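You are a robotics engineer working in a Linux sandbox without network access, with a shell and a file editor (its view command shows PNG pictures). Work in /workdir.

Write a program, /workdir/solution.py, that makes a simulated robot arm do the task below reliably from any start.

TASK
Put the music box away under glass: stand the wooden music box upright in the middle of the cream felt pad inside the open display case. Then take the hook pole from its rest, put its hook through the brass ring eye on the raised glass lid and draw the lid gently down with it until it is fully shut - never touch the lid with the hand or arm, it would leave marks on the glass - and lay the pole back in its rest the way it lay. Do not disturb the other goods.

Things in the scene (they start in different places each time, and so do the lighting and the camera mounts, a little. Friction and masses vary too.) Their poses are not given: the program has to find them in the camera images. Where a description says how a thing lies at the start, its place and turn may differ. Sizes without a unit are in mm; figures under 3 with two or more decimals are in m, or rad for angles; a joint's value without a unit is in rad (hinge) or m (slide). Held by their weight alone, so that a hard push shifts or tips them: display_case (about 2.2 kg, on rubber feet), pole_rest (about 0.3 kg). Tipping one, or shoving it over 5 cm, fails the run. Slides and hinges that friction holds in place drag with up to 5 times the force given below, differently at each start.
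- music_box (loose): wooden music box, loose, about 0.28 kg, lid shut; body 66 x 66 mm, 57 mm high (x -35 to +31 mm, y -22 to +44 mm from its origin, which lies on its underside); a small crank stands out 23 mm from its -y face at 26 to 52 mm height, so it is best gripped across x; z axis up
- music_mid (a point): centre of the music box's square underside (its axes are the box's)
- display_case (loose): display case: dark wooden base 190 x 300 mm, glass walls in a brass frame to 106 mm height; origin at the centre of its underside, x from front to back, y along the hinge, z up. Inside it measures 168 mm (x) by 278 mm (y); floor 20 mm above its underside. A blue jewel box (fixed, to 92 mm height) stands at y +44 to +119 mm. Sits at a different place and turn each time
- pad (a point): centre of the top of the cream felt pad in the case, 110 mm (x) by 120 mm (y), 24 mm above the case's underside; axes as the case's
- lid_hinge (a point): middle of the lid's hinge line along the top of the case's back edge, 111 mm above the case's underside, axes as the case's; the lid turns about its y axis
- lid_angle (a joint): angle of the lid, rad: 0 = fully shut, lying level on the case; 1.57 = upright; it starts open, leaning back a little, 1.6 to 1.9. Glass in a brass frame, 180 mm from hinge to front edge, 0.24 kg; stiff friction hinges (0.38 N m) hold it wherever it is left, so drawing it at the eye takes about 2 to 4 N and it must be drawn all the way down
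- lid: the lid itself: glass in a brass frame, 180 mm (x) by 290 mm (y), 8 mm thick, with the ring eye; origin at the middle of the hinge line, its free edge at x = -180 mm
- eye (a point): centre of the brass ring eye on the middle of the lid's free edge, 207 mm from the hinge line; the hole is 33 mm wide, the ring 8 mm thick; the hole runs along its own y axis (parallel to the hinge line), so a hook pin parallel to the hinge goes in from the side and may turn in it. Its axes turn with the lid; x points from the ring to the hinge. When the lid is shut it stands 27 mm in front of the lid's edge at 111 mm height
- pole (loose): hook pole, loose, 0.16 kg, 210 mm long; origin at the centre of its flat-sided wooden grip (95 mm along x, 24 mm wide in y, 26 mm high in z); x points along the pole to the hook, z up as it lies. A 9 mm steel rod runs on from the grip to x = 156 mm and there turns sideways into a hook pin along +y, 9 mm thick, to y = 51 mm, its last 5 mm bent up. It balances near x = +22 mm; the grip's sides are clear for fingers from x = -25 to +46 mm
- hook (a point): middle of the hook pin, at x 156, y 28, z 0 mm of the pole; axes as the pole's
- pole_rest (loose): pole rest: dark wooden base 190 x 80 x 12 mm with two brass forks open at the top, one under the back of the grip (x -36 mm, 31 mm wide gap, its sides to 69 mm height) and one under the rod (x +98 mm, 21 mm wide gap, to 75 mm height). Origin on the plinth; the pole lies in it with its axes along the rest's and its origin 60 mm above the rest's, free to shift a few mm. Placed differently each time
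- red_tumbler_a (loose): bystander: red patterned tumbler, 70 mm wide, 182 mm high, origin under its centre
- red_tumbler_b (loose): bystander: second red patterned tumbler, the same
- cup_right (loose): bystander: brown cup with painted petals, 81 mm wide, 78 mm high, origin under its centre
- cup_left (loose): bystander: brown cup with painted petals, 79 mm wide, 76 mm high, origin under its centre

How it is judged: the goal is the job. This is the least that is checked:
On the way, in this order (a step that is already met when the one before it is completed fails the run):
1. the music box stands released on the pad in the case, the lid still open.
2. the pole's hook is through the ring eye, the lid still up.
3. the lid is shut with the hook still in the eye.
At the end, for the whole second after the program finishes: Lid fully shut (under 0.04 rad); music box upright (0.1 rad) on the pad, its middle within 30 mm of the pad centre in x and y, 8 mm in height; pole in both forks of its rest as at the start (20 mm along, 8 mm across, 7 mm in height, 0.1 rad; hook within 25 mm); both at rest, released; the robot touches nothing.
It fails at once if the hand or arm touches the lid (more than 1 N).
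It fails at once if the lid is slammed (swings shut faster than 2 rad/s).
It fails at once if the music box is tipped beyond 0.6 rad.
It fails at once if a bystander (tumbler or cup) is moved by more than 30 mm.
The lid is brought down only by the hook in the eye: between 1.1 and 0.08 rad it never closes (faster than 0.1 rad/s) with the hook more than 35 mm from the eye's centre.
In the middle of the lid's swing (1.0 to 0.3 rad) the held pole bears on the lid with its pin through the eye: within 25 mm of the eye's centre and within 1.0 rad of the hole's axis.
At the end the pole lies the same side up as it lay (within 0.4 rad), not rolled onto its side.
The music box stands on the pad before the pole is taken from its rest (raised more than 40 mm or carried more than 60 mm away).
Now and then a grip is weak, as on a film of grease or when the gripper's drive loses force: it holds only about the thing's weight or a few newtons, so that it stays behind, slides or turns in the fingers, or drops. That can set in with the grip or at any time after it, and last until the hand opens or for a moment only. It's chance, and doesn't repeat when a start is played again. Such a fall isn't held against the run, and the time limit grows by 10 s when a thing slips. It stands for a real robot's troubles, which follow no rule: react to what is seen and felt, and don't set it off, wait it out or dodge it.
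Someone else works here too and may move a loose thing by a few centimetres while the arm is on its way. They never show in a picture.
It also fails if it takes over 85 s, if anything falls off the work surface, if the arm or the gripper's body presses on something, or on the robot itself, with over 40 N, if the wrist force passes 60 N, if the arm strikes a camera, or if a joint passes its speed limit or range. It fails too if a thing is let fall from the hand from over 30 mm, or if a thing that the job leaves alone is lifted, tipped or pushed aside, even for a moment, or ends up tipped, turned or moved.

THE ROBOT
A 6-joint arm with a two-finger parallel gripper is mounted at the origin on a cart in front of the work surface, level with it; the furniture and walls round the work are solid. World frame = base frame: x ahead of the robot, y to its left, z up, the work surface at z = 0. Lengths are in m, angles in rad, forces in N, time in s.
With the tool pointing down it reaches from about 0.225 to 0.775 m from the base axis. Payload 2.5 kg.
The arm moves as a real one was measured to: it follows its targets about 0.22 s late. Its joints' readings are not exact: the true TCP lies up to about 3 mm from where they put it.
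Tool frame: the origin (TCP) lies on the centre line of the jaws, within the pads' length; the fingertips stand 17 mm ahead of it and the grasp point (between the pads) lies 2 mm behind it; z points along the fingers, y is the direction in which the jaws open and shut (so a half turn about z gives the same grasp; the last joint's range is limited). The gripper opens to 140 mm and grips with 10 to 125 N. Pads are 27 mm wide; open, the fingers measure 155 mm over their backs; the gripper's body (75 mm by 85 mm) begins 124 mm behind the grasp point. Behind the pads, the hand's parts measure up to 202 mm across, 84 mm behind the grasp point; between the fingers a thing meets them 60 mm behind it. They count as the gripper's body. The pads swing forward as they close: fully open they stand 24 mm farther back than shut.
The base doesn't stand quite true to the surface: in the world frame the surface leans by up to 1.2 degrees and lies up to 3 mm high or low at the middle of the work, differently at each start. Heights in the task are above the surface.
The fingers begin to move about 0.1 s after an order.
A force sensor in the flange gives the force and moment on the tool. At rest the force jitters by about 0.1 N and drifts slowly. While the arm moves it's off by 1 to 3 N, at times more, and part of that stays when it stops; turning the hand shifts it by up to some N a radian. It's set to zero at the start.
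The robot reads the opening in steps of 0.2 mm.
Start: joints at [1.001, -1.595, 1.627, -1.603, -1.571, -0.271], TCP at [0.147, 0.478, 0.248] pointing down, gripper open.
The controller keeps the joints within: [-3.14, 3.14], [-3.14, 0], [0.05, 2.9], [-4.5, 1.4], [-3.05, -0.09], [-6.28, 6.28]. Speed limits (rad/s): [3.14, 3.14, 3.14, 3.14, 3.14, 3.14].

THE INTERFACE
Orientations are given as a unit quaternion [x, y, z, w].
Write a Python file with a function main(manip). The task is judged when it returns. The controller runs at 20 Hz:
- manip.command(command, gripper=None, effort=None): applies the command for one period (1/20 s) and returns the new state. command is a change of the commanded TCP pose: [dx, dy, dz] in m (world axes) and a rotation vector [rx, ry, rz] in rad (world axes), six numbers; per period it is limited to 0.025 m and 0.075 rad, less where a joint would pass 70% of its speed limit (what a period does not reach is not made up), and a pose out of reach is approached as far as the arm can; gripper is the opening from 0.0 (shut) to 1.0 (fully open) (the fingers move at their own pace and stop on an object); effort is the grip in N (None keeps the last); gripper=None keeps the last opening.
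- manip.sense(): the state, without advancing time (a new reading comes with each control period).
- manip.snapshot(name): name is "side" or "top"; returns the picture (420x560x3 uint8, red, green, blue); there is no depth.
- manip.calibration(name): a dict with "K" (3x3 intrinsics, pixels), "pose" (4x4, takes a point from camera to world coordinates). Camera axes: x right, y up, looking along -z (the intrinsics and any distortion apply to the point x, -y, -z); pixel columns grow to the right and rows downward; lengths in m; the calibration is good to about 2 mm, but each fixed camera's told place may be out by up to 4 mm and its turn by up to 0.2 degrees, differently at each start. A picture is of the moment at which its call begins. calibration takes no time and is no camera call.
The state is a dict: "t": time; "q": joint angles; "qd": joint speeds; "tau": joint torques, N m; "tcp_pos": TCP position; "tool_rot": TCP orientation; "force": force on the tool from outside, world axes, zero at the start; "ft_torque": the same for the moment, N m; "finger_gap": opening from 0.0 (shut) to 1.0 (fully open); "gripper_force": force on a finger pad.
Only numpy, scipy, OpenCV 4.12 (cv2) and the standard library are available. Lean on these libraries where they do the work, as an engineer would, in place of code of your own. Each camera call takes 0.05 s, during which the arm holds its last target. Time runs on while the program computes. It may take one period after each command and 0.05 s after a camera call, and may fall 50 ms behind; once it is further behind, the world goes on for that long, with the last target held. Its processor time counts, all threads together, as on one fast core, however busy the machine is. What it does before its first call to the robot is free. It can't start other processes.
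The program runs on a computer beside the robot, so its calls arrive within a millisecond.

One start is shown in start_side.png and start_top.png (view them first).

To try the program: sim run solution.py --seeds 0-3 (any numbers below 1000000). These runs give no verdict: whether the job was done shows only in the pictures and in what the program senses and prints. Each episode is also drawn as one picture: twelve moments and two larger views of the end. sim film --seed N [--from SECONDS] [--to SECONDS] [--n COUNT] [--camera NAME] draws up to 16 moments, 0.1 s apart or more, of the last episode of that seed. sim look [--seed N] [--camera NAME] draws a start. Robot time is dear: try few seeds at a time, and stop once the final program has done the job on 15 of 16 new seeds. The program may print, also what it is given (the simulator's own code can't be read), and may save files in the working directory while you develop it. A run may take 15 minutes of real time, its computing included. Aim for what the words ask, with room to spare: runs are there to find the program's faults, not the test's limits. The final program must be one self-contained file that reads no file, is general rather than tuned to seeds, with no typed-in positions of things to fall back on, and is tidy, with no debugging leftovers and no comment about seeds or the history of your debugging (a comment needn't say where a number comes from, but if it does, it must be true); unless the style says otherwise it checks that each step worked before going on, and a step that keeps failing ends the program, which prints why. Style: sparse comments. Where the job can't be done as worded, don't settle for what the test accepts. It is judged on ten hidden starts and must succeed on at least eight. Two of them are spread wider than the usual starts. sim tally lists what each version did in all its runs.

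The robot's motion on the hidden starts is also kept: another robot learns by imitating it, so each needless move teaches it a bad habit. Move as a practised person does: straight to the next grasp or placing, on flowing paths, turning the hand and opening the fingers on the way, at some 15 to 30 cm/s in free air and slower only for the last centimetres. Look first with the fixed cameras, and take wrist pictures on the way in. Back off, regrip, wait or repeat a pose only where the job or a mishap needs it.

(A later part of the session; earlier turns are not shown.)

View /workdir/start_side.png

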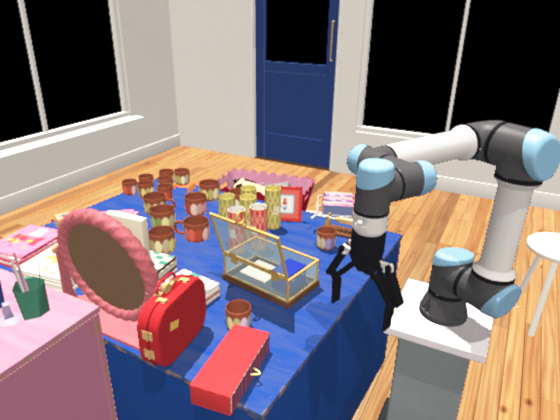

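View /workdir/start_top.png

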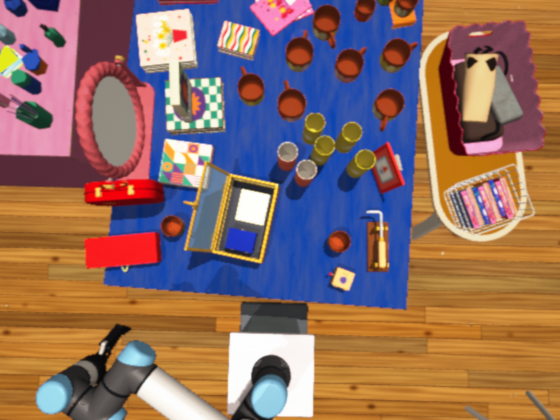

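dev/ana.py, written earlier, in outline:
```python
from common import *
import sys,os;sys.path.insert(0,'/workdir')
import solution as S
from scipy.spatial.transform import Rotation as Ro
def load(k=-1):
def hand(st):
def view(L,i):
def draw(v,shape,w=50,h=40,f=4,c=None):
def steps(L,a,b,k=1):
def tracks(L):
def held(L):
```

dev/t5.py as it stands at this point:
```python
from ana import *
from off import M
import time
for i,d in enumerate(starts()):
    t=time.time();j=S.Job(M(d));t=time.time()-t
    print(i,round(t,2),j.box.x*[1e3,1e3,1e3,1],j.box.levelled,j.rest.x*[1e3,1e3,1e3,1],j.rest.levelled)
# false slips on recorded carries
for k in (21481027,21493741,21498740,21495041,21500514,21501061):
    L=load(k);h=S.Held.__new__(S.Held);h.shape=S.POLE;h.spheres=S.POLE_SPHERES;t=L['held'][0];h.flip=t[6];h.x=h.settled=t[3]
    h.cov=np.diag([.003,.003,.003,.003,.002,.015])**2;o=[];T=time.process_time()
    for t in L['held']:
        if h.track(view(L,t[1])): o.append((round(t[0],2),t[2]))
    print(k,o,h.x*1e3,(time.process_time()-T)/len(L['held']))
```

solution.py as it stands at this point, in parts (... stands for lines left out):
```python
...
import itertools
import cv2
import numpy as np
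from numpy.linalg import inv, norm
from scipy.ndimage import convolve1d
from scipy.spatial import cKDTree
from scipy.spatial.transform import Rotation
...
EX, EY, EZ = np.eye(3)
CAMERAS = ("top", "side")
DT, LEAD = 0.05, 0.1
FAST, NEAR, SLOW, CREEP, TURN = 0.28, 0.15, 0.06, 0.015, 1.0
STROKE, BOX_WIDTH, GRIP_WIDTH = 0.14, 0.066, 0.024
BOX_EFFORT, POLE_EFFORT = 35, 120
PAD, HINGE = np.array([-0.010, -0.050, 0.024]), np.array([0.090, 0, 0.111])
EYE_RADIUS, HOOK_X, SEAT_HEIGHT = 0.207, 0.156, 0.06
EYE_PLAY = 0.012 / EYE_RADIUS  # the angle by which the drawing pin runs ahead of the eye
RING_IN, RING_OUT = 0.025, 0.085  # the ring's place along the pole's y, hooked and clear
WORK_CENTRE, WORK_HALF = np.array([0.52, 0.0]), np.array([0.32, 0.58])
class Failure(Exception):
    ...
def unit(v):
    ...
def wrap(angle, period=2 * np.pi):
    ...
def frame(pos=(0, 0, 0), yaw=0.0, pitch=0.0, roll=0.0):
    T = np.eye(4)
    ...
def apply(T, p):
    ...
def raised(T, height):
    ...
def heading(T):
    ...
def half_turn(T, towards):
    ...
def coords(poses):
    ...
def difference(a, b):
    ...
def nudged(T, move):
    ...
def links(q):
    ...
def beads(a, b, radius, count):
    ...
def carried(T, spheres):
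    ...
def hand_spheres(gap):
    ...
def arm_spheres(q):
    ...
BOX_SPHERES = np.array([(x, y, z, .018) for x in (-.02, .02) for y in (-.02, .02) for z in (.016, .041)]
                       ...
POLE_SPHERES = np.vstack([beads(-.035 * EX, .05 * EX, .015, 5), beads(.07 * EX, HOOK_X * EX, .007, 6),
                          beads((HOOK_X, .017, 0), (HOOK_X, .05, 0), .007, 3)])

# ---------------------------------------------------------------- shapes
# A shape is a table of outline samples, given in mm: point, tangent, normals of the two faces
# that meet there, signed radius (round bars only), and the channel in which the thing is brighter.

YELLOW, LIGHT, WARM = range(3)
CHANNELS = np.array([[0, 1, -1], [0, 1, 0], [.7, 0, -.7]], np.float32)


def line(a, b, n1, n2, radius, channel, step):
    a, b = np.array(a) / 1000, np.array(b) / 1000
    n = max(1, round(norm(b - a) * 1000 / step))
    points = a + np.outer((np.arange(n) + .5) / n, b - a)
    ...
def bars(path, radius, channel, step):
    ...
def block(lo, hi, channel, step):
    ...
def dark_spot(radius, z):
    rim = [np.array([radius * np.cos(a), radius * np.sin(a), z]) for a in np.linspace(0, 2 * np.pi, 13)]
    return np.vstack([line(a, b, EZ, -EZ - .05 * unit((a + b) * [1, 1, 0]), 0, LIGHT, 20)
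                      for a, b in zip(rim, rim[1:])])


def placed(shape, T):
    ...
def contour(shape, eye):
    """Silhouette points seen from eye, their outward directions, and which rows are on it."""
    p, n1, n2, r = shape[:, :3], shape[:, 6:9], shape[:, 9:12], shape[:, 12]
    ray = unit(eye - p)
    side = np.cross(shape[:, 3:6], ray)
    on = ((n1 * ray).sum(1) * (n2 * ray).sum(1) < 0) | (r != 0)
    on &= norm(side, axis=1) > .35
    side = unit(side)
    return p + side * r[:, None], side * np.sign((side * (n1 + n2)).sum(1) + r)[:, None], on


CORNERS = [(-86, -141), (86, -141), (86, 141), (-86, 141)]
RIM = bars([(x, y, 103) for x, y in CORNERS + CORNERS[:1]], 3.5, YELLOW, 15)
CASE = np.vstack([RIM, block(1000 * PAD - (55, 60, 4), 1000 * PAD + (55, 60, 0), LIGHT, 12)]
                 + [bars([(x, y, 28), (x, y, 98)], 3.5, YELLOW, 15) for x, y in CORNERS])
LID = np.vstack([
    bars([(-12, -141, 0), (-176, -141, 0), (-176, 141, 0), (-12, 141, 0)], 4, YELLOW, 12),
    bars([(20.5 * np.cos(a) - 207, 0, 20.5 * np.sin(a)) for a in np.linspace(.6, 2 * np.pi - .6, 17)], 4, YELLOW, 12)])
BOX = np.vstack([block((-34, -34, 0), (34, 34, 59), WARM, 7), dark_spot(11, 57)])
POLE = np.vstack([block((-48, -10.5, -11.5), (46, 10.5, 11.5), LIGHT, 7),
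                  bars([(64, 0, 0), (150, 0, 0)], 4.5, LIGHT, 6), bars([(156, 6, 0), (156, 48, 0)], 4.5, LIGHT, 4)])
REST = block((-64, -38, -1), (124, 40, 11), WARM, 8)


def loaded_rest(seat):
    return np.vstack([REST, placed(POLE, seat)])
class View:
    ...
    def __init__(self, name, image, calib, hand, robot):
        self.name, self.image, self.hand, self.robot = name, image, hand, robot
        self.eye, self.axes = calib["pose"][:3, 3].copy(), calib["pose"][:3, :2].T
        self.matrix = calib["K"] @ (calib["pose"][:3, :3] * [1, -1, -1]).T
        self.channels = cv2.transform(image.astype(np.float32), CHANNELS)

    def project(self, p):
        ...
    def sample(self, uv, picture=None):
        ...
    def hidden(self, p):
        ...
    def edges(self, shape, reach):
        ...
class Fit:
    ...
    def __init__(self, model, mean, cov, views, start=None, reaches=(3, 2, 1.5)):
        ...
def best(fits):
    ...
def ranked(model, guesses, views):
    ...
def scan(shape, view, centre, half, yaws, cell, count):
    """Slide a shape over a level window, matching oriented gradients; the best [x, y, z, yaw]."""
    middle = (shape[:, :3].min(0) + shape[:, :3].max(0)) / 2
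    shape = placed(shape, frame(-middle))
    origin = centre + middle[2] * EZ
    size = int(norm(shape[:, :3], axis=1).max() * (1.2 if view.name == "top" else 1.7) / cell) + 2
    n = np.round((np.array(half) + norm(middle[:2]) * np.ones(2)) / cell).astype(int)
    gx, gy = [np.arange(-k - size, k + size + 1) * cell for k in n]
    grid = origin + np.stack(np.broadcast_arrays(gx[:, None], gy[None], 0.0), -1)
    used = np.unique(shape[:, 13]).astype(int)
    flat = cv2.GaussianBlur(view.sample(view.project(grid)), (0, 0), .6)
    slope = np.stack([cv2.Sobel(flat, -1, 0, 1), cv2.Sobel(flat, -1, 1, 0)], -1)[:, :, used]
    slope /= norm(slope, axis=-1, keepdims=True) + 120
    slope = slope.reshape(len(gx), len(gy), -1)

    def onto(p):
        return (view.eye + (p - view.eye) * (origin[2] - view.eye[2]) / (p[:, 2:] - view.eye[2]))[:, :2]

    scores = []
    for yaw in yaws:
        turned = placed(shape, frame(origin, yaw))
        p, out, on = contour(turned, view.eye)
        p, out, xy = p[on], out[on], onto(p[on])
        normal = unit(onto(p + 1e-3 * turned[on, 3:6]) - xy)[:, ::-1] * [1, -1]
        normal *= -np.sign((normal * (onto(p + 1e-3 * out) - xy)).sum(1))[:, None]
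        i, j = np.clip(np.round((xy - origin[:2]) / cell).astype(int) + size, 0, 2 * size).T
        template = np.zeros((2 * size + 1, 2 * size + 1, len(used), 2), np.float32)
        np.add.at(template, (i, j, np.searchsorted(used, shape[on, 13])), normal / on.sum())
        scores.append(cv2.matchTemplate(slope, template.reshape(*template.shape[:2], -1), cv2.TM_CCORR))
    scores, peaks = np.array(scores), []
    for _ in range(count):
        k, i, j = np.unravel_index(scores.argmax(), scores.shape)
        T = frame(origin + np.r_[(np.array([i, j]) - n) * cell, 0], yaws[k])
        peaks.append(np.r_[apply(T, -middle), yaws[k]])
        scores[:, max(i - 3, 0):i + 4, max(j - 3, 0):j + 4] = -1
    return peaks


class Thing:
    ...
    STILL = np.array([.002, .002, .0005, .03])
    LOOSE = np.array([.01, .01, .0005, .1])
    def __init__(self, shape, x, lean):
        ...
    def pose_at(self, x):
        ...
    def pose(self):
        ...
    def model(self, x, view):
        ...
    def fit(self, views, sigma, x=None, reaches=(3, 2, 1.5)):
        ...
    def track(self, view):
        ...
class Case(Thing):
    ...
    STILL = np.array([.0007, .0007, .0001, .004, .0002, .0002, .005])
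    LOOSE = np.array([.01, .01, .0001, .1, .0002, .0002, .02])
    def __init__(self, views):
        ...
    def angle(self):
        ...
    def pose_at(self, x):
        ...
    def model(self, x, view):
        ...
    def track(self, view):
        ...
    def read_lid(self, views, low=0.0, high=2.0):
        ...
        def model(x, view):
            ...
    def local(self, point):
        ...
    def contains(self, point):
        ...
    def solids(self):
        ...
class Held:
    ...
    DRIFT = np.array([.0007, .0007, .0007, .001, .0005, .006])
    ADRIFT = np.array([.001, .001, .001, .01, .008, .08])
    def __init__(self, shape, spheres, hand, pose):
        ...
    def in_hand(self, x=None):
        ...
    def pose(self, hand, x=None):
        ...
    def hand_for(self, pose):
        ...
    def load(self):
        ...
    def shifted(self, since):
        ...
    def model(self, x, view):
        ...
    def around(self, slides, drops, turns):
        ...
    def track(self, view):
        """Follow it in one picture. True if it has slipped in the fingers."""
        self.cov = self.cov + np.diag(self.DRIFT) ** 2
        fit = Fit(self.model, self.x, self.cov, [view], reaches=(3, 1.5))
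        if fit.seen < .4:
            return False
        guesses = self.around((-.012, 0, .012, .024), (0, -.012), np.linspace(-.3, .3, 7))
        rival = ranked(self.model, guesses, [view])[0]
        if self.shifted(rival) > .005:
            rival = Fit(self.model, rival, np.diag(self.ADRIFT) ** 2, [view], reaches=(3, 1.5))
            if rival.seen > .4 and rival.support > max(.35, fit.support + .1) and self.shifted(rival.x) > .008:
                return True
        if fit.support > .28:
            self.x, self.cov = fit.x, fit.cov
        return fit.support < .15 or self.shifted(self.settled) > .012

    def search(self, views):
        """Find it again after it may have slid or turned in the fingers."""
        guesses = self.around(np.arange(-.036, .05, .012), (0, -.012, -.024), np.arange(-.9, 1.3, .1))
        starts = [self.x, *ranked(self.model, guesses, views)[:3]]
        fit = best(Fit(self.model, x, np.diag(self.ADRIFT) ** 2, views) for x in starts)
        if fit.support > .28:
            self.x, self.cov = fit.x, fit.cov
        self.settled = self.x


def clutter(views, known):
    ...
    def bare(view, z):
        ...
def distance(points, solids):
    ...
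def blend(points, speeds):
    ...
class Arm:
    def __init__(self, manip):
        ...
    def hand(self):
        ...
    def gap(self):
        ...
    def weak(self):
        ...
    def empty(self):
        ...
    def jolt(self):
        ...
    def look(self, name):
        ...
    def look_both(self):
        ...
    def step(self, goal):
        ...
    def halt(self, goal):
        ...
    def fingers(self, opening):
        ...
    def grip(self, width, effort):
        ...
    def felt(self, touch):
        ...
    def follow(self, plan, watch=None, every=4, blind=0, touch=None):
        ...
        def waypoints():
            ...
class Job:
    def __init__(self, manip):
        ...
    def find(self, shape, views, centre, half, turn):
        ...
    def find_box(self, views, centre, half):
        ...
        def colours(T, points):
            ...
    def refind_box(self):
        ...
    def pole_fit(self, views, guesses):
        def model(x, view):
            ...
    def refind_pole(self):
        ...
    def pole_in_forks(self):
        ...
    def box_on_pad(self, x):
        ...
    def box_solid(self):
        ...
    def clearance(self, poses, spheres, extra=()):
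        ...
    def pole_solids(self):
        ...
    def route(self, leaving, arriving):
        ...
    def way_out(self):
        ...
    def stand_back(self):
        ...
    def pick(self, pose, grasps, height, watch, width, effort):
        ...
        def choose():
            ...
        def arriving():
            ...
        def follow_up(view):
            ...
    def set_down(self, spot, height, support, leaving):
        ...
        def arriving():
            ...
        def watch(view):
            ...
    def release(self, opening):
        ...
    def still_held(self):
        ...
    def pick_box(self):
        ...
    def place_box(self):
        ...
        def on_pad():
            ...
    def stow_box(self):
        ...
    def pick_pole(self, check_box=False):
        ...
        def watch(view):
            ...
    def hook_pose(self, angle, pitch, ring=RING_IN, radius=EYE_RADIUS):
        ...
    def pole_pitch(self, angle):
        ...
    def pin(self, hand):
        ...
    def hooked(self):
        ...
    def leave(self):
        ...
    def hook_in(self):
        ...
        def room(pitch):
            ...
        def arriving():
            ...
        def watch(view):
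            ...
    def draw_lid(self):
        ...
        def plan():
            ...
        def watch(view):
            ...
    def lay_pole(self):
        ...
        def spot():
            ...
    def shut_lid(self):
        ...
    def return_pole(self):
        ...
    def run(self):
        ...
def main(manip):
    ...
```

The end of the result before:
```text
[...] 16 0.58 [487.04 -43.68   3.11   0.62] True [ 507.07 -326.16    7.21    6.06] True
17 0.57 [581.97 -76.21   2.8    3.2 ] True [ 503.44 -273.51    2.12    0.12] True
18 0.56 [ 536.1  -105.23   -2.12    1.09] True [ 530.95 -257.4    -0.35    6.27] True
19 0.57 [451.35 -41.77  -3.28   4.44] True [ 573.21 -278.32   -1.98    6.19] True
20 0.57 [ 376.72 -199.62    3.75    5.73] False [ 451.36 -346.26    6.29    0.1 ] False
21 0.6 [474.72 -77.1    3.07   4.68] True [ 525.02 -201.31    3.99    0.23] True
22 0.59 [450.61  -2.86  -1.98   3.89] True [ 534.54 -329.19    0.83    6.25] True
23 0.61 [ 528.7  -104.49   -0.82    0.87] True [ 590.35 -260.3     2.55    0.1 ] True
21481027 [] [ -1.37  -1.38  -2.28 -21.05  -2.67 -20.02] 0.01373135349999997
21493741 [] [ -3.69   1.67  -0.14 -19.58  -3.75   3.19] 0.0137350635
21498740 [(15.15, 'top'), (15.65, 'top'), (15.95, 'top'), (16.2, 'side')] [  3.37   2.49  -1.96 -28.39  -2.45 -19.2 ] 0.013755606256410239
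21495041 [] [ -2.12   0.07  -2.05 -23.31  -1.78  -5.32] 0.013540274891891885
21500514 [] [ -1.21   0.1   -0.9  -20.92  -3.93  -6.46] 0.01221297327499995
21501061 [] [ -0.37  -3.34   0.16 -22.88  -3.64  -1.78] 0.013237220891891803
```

```bash
cd /workdir/dev; python3 -c "
from ana import *
L=load(21498740);held(L);ims=[]
for t in L['held']:
    if 14<t[0]<17:
        h=S.Held.__new__(S.Held);h.shape=S.POLE;h.flip=t[6];h.x=t[4];v=view(L,t[1]);ims.append(draw(v,h.model(h.x,v),36,30,6))
sheet(ims[:12],4,'/tmp/a.png')"
```

View /tmp/a.png

```text
12.15 top [  0.03   1.49  -0.01 -25.19  -3.81   4.46] True (0.77, 0.5)
12.40 side [  0.29   2.12   0.   -24.43  -4.76 -11.37] True (0.52, 0.91)
12.65 top [  0.5    1.53  -0.4  -26.16  -4.5  -12.99] True (0.79, 0.55)
12.90 side [  0.34   1.75   0.24 -25.09  -4.8  -19.69] True (0.44, 0.91)
13.15 top [  3.48   0.79  -0.09 -28.43  -4.59 -20.41] True (0.72, 0.59)
13.40 side [  3.37   0.67  -0.43 -28.97  -3.92 -18.16] True (0.51, 0.9)
13.65 top [  4.07   0.72  -0.24 -29.32  -4.03 -17.59] True (0.66, 0.65)
13.90 side [  4.07   0.72  -0.24 -29.32  -4.03 -17.59] False (0.28, 0.88)
14.15 top [  4.14   0.93   0.22 -28.68  -4.4  -16.87] True (0.69, 0.66)
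14.40 side [  3.87   0.57   1.01 -28.35  -3.53 -20.61] True (0.33, 0.89)
14.65 top [  3.94   0.63   1.07 -28.17  -3.53 -20.41] True (0.56, 0.65)
14.90 side [  4.02   0.62   1.16 -28.03  -3.38 -12.81] True (0.3, 0.89)
15.15 top [  4.08   0.91   1.27 -27.36  -3.37 -13.29] True (0.5, 0.65)
15.40 side [  4.08   0.91   1.27 -27.36  -3.37 -13.29] False (0.25, 0.88)
15.65 top [  4.01   1.23   1.36 -26.78  -3.39 -13.  ] True (0.46, 0.65)
15.95 top [  3.87   1.45   1.39 -26.5   -3.4  -12.69] True (0.44, 0.65)
16.20 side [  3.87   1.45   1.39 -26.5   -3.4  -12.69] False (0.25, 0.89)
16.45 top [  3.65   1.17   1.3  -27.21  -3.37 -12.48] True (0.56, 0.65)
16.70 side [  3.58   1.04   1.83 -27.08  -3.08 -16.57] True (0.33, 0.88)
16.95 top [  3.47   1.12   1.85 -27.01  -3.06 -16.14] True (0.55, 0.66)
17.20 side [  3.41   1.08   1.85 -27.06  -3.09 -13.61] True (0.33, 0.89)
17.45 top [  3.37   0.94   2.06 -27.36  -3.32 -13.15] True (0.71, 0.59)
17.70 side [  3.44   0.91   1.36 -26.91  -3.26 -19.43] True (0.39, 0.86)
17.95 top [  3.33   1.2    1.01 -26.55  -2.82 -19.99] True (0.6, 0.44)
18.20 side [  3.59   1.43   1.21 -26.77  -2.6  -18.79] True (0.34, 0.84)
18.45 top [  3.59   1.43   1.21 -26.77  -2.6  -18.79] True (0.42, 0.16)
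18.70 side [  3.82   1.49   0.27 -26.1   -1.84 -22.32] True (0.42, 0.84)
18.95 top [  3.82   1.49   0.27 -26.1   -1.84 -22.32] True (0.68, 0.08)
19.20 side [  3.86   1.49   0.13 -25.98  -1.75 -23.39] True (0.52, 0.85)
20.95 top [  3.86   1.49   0.13 -25.98  -1.75 -23.39] True (0.0, 0.0)
21.20 side [  4.02   2.14  -0.28 -25.99  -2.16 -14.83] True (0.56, 0.91)
21.45 top [  4.02   2.14  -0.28 -25.99  -2.16 -14.83] True (0.75, 0.01)
21.70 side [  4.33   3.17  -1.13 -27.27  -2.51 -14.46] True (0.61, 0.93)
21.95 top [  3.65   3.43  -2.11 -28.83  -1.41 -14.03] True (0.79, 0.41)
22.20 side [  4.22   3.71  -1.6  -28.32  -2.1  -17.56] True (0.51, 0.92)
22.45 top [  3.48   2.67  -2.25 -28.54  -1.71 -17.96] True (0.74, 0.51)
22.70 side [  3.82   2.89  -2.28 -28.16  -1.89 -21.19] True (0.62, 0.93)
22.95 top [  3.41   2.48  -2.43 -28.72  -1.84 -21.76] True (0.79, 0.5)
23.20 side [  3.57   2.55  -2.47 -28.42  -1.88 -17.34] True (0.66, 0.92)
```

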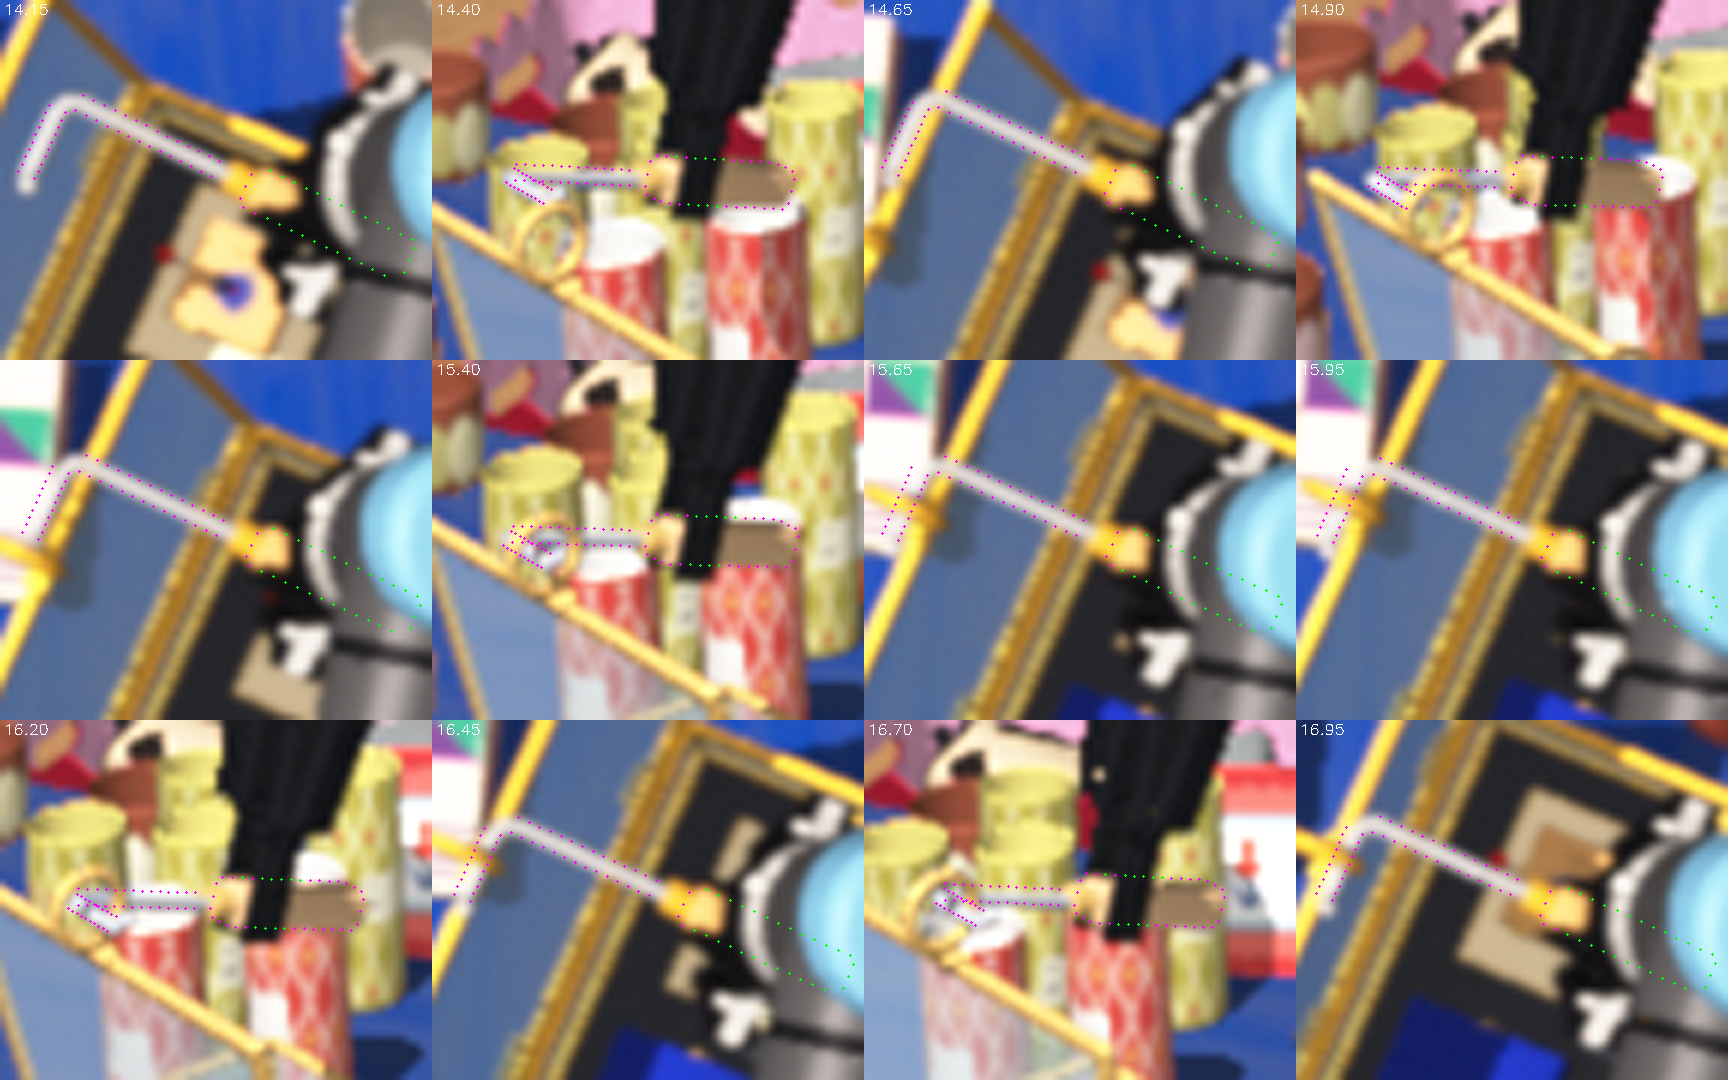

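```bash
cd /workdir; python3 - <<'E'
s=open('solution.py').read()
s=s.replace('''YELLOW, LIGHT, WARM = range(3)
CHANNELS = np.array([[0, 1, -1], [0, 1, 0], [.7, 0, -.7]], np.float32)''','''YELLOW, WOOD, WARM, PALE = range(4)
MIXES = np.array([[0, 1, -1], [0, 1, -.6], [.7, 0, -.7]], np.float32)''')
s=s.replace("self.channels = cv2.transform(image.astype(np.float32), CHANNELS)","""r, g, b = cv2.split(image)
        pale = cv2.min(cv2.min(r, g), b).astype(np.float32)
        self.channels = cv2.merge([*cv2.split(cv2.transform(image.astype(np.float32), MIXES)), pale])""")
s=s.replace("0, LIGHT, 20)","0, WOOD, 20)").replace("(55, 60, 0), LIGHT","(55, 60, 0), PALE").replace("11.5), LIGHT, 7),","11.5), WOOD, 7), bars([(49, 0, 0), (61, 0, 0)], 7.5, YELLOW, 4),").replace("4.5, LIGHT","4.5, PALE")
s=s.replace('''    slope = slope.reshape(len(gx), len(gy), -1)
''','')
s=s.replace('''        template = np.zeros((2 * size + 1, 2 * size + 1, len(used), 2), np.float32)
        np.add.at(template, (i, j, np.searchsorted(used, shape[on, 13])), normal / on.sum())
        scores.append(cv2.matchTemplate(slope, template.reshape(*template.shape[:2], -1), cv2.TM_CCORR))
''','''        templates = np.zeros((len(used), 2 * size + 1, 2 * size + 1, 2), np.float32)
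        np.add.at(templates, (np.searchsorted(used, shape[on, 13]), i, j), normal / on.sum())
        scores.append(sum(cv2.matchTemplate(slope[:, :, k], templates[k], cv2.TM_CCORR) for k in range(len(used))))
''')
s=s.replace(", 7.5, YELLOW, 4)",", 7.5, WOOD, 4)")
s=s.replace("fit.support + .1) and","fit.support + .12) and")
s=s.replace('''        starts = [self.x, *ranked(self.model, guesses, views)[:3]]
        fit = best(Fit(self.model, x, np.diag(self.ADRIFT) ** 2, views) for x in starts)
''','''        stay, *rivals = (Fit(self.model, x, np.diag(self.ADRIFT) ** 2, views)
                         for x in (self.x, *ranked(self.model, guesses, views)[:3]))
        fit = best(rivals) if best(rivals).support > stay.support + .04 else stay
''')
open('solution.py','w').write(s)
E
grep -n LIGHT solution.py; cd dev; cat >> t5.py <<'E'
# margins and sensitivity
of=S.Fit.__init__;sup=[]
def fi(self,*a,**k): of(self,*a,**k);sup.append((self.support,self.seen,self.x))
S.Fit.__init__=fi
for name,d in(('none',(0,0,0)),('slide20',(-.02,0,0)),('pitch.15',(0,0,.15)),('pitch-.25',(0,0,-.25))):
  res={'top':[],'side':[]};mar=[];st={'top':[],'side':[]}
  for k in (21481027,21493741,21498740,21495041,21500514,21501061):
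    L=load(k)
    for t in L['held']:
        h=S.Held.__new__(S.Held);h.shape=S.POLE;h.spheres=S.POLE_SPHERES;h.flip=t[6];h.x=h.settled=t[4]+np.r_[0,0,0,d];h.cov=np.eye(6)*1e-6
        sup.clear();r=h.track(view(L,t[1]))
        if sup[0][1]>.4: res[t[2]].append(r);st[t[2]].append(sup[0][0])
        if len(sup)>1 and h.shifted(sup[1][2])>.008: mar.append(sup[1][0]-sup[0][0])
  print(name,{k:round(np.mean(v),2) for k,v in res.items()},{k:np.percentile(v,[0,5,50]) for k,v in st.items()},np.sort(mar)[-5:])
E
OMP_NUM_THREADS=1 python3 t5.py | tail -14
```

```text
20 0.7 [ 376.73 -199.8     3.54    5.73] False [ 451.58 -346.49    6.19    0.1 ] False
21 0.69 [474.64 -77.15   2.91   4.68] True [ 525.01 -201.26    3.62    0.23] True
22 0.69 [450.59  -2.93  -2.03   3.89] True [ 535.01 -329.06    0.51    6.25] True
23 0.67 [ 528.7  -104.68   -1.1     0.86] True [ 590.46 -260.41    2.3     0.1 ] True
21481027 [] [ -1.    -1.21  -2.04 -21.27  -2.72 -17.65] 0.015987313026315814
21493741 [] [ -3.43   1.79  -0.12 -20.1   -4.05   2.52] 0.012421756999999974
21498740 [] [  3.59   2.76  -1.88 -28.49  -2.45 -17.87] 0.012762487820512801
21495041 [] [ -2.05   0.37  -2.   -22.83  -1.9   -4.97] 0.012694855459459427
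21500514 [] [ -1.28   0.1   -0.64 -20.34  -4.    -2.4 ] 0.011694276224999989
21501061 [] [ -0.59  -3.16  -0.14 -23.18  -3.62  -4.94] 0.012472257027027058
none {'top': np.float64(0.0), 'side': np.float64(0.0)} {'top': array([0.42, 0.56, 0.71]), 'side': array([0.34, 0.38, 0.55])} [0.01 0.02 0.03 0.04 0.05]
slide20 {'top': np.float64(0.91), 'side': np.float64(0.92)} {'top': array([0.12, 0.27, 0.4 ]), 'side': array([0.16, 0.22, 0.33])} [0.41 0.42 0.43 0.45 0.51]
pitch.15 {'top': np.float64(0.16), 'side': np.float64(0.96)} {'top': array([0.31, 0.55, 0.69]), 'side': array([0.08, 0.11, 0.18])} [0.6  0.61 0.62 0.63 0.65]
pitch-.25 {'top': np.float64(0.32), 'side': np.float64(0.96)} {'top': array([0.4 , 0.45, 0.6 ]), 'side': array([0.03, 0.07, 0.14])} [0.63 0.64 0.64 0.67 0.67]
```

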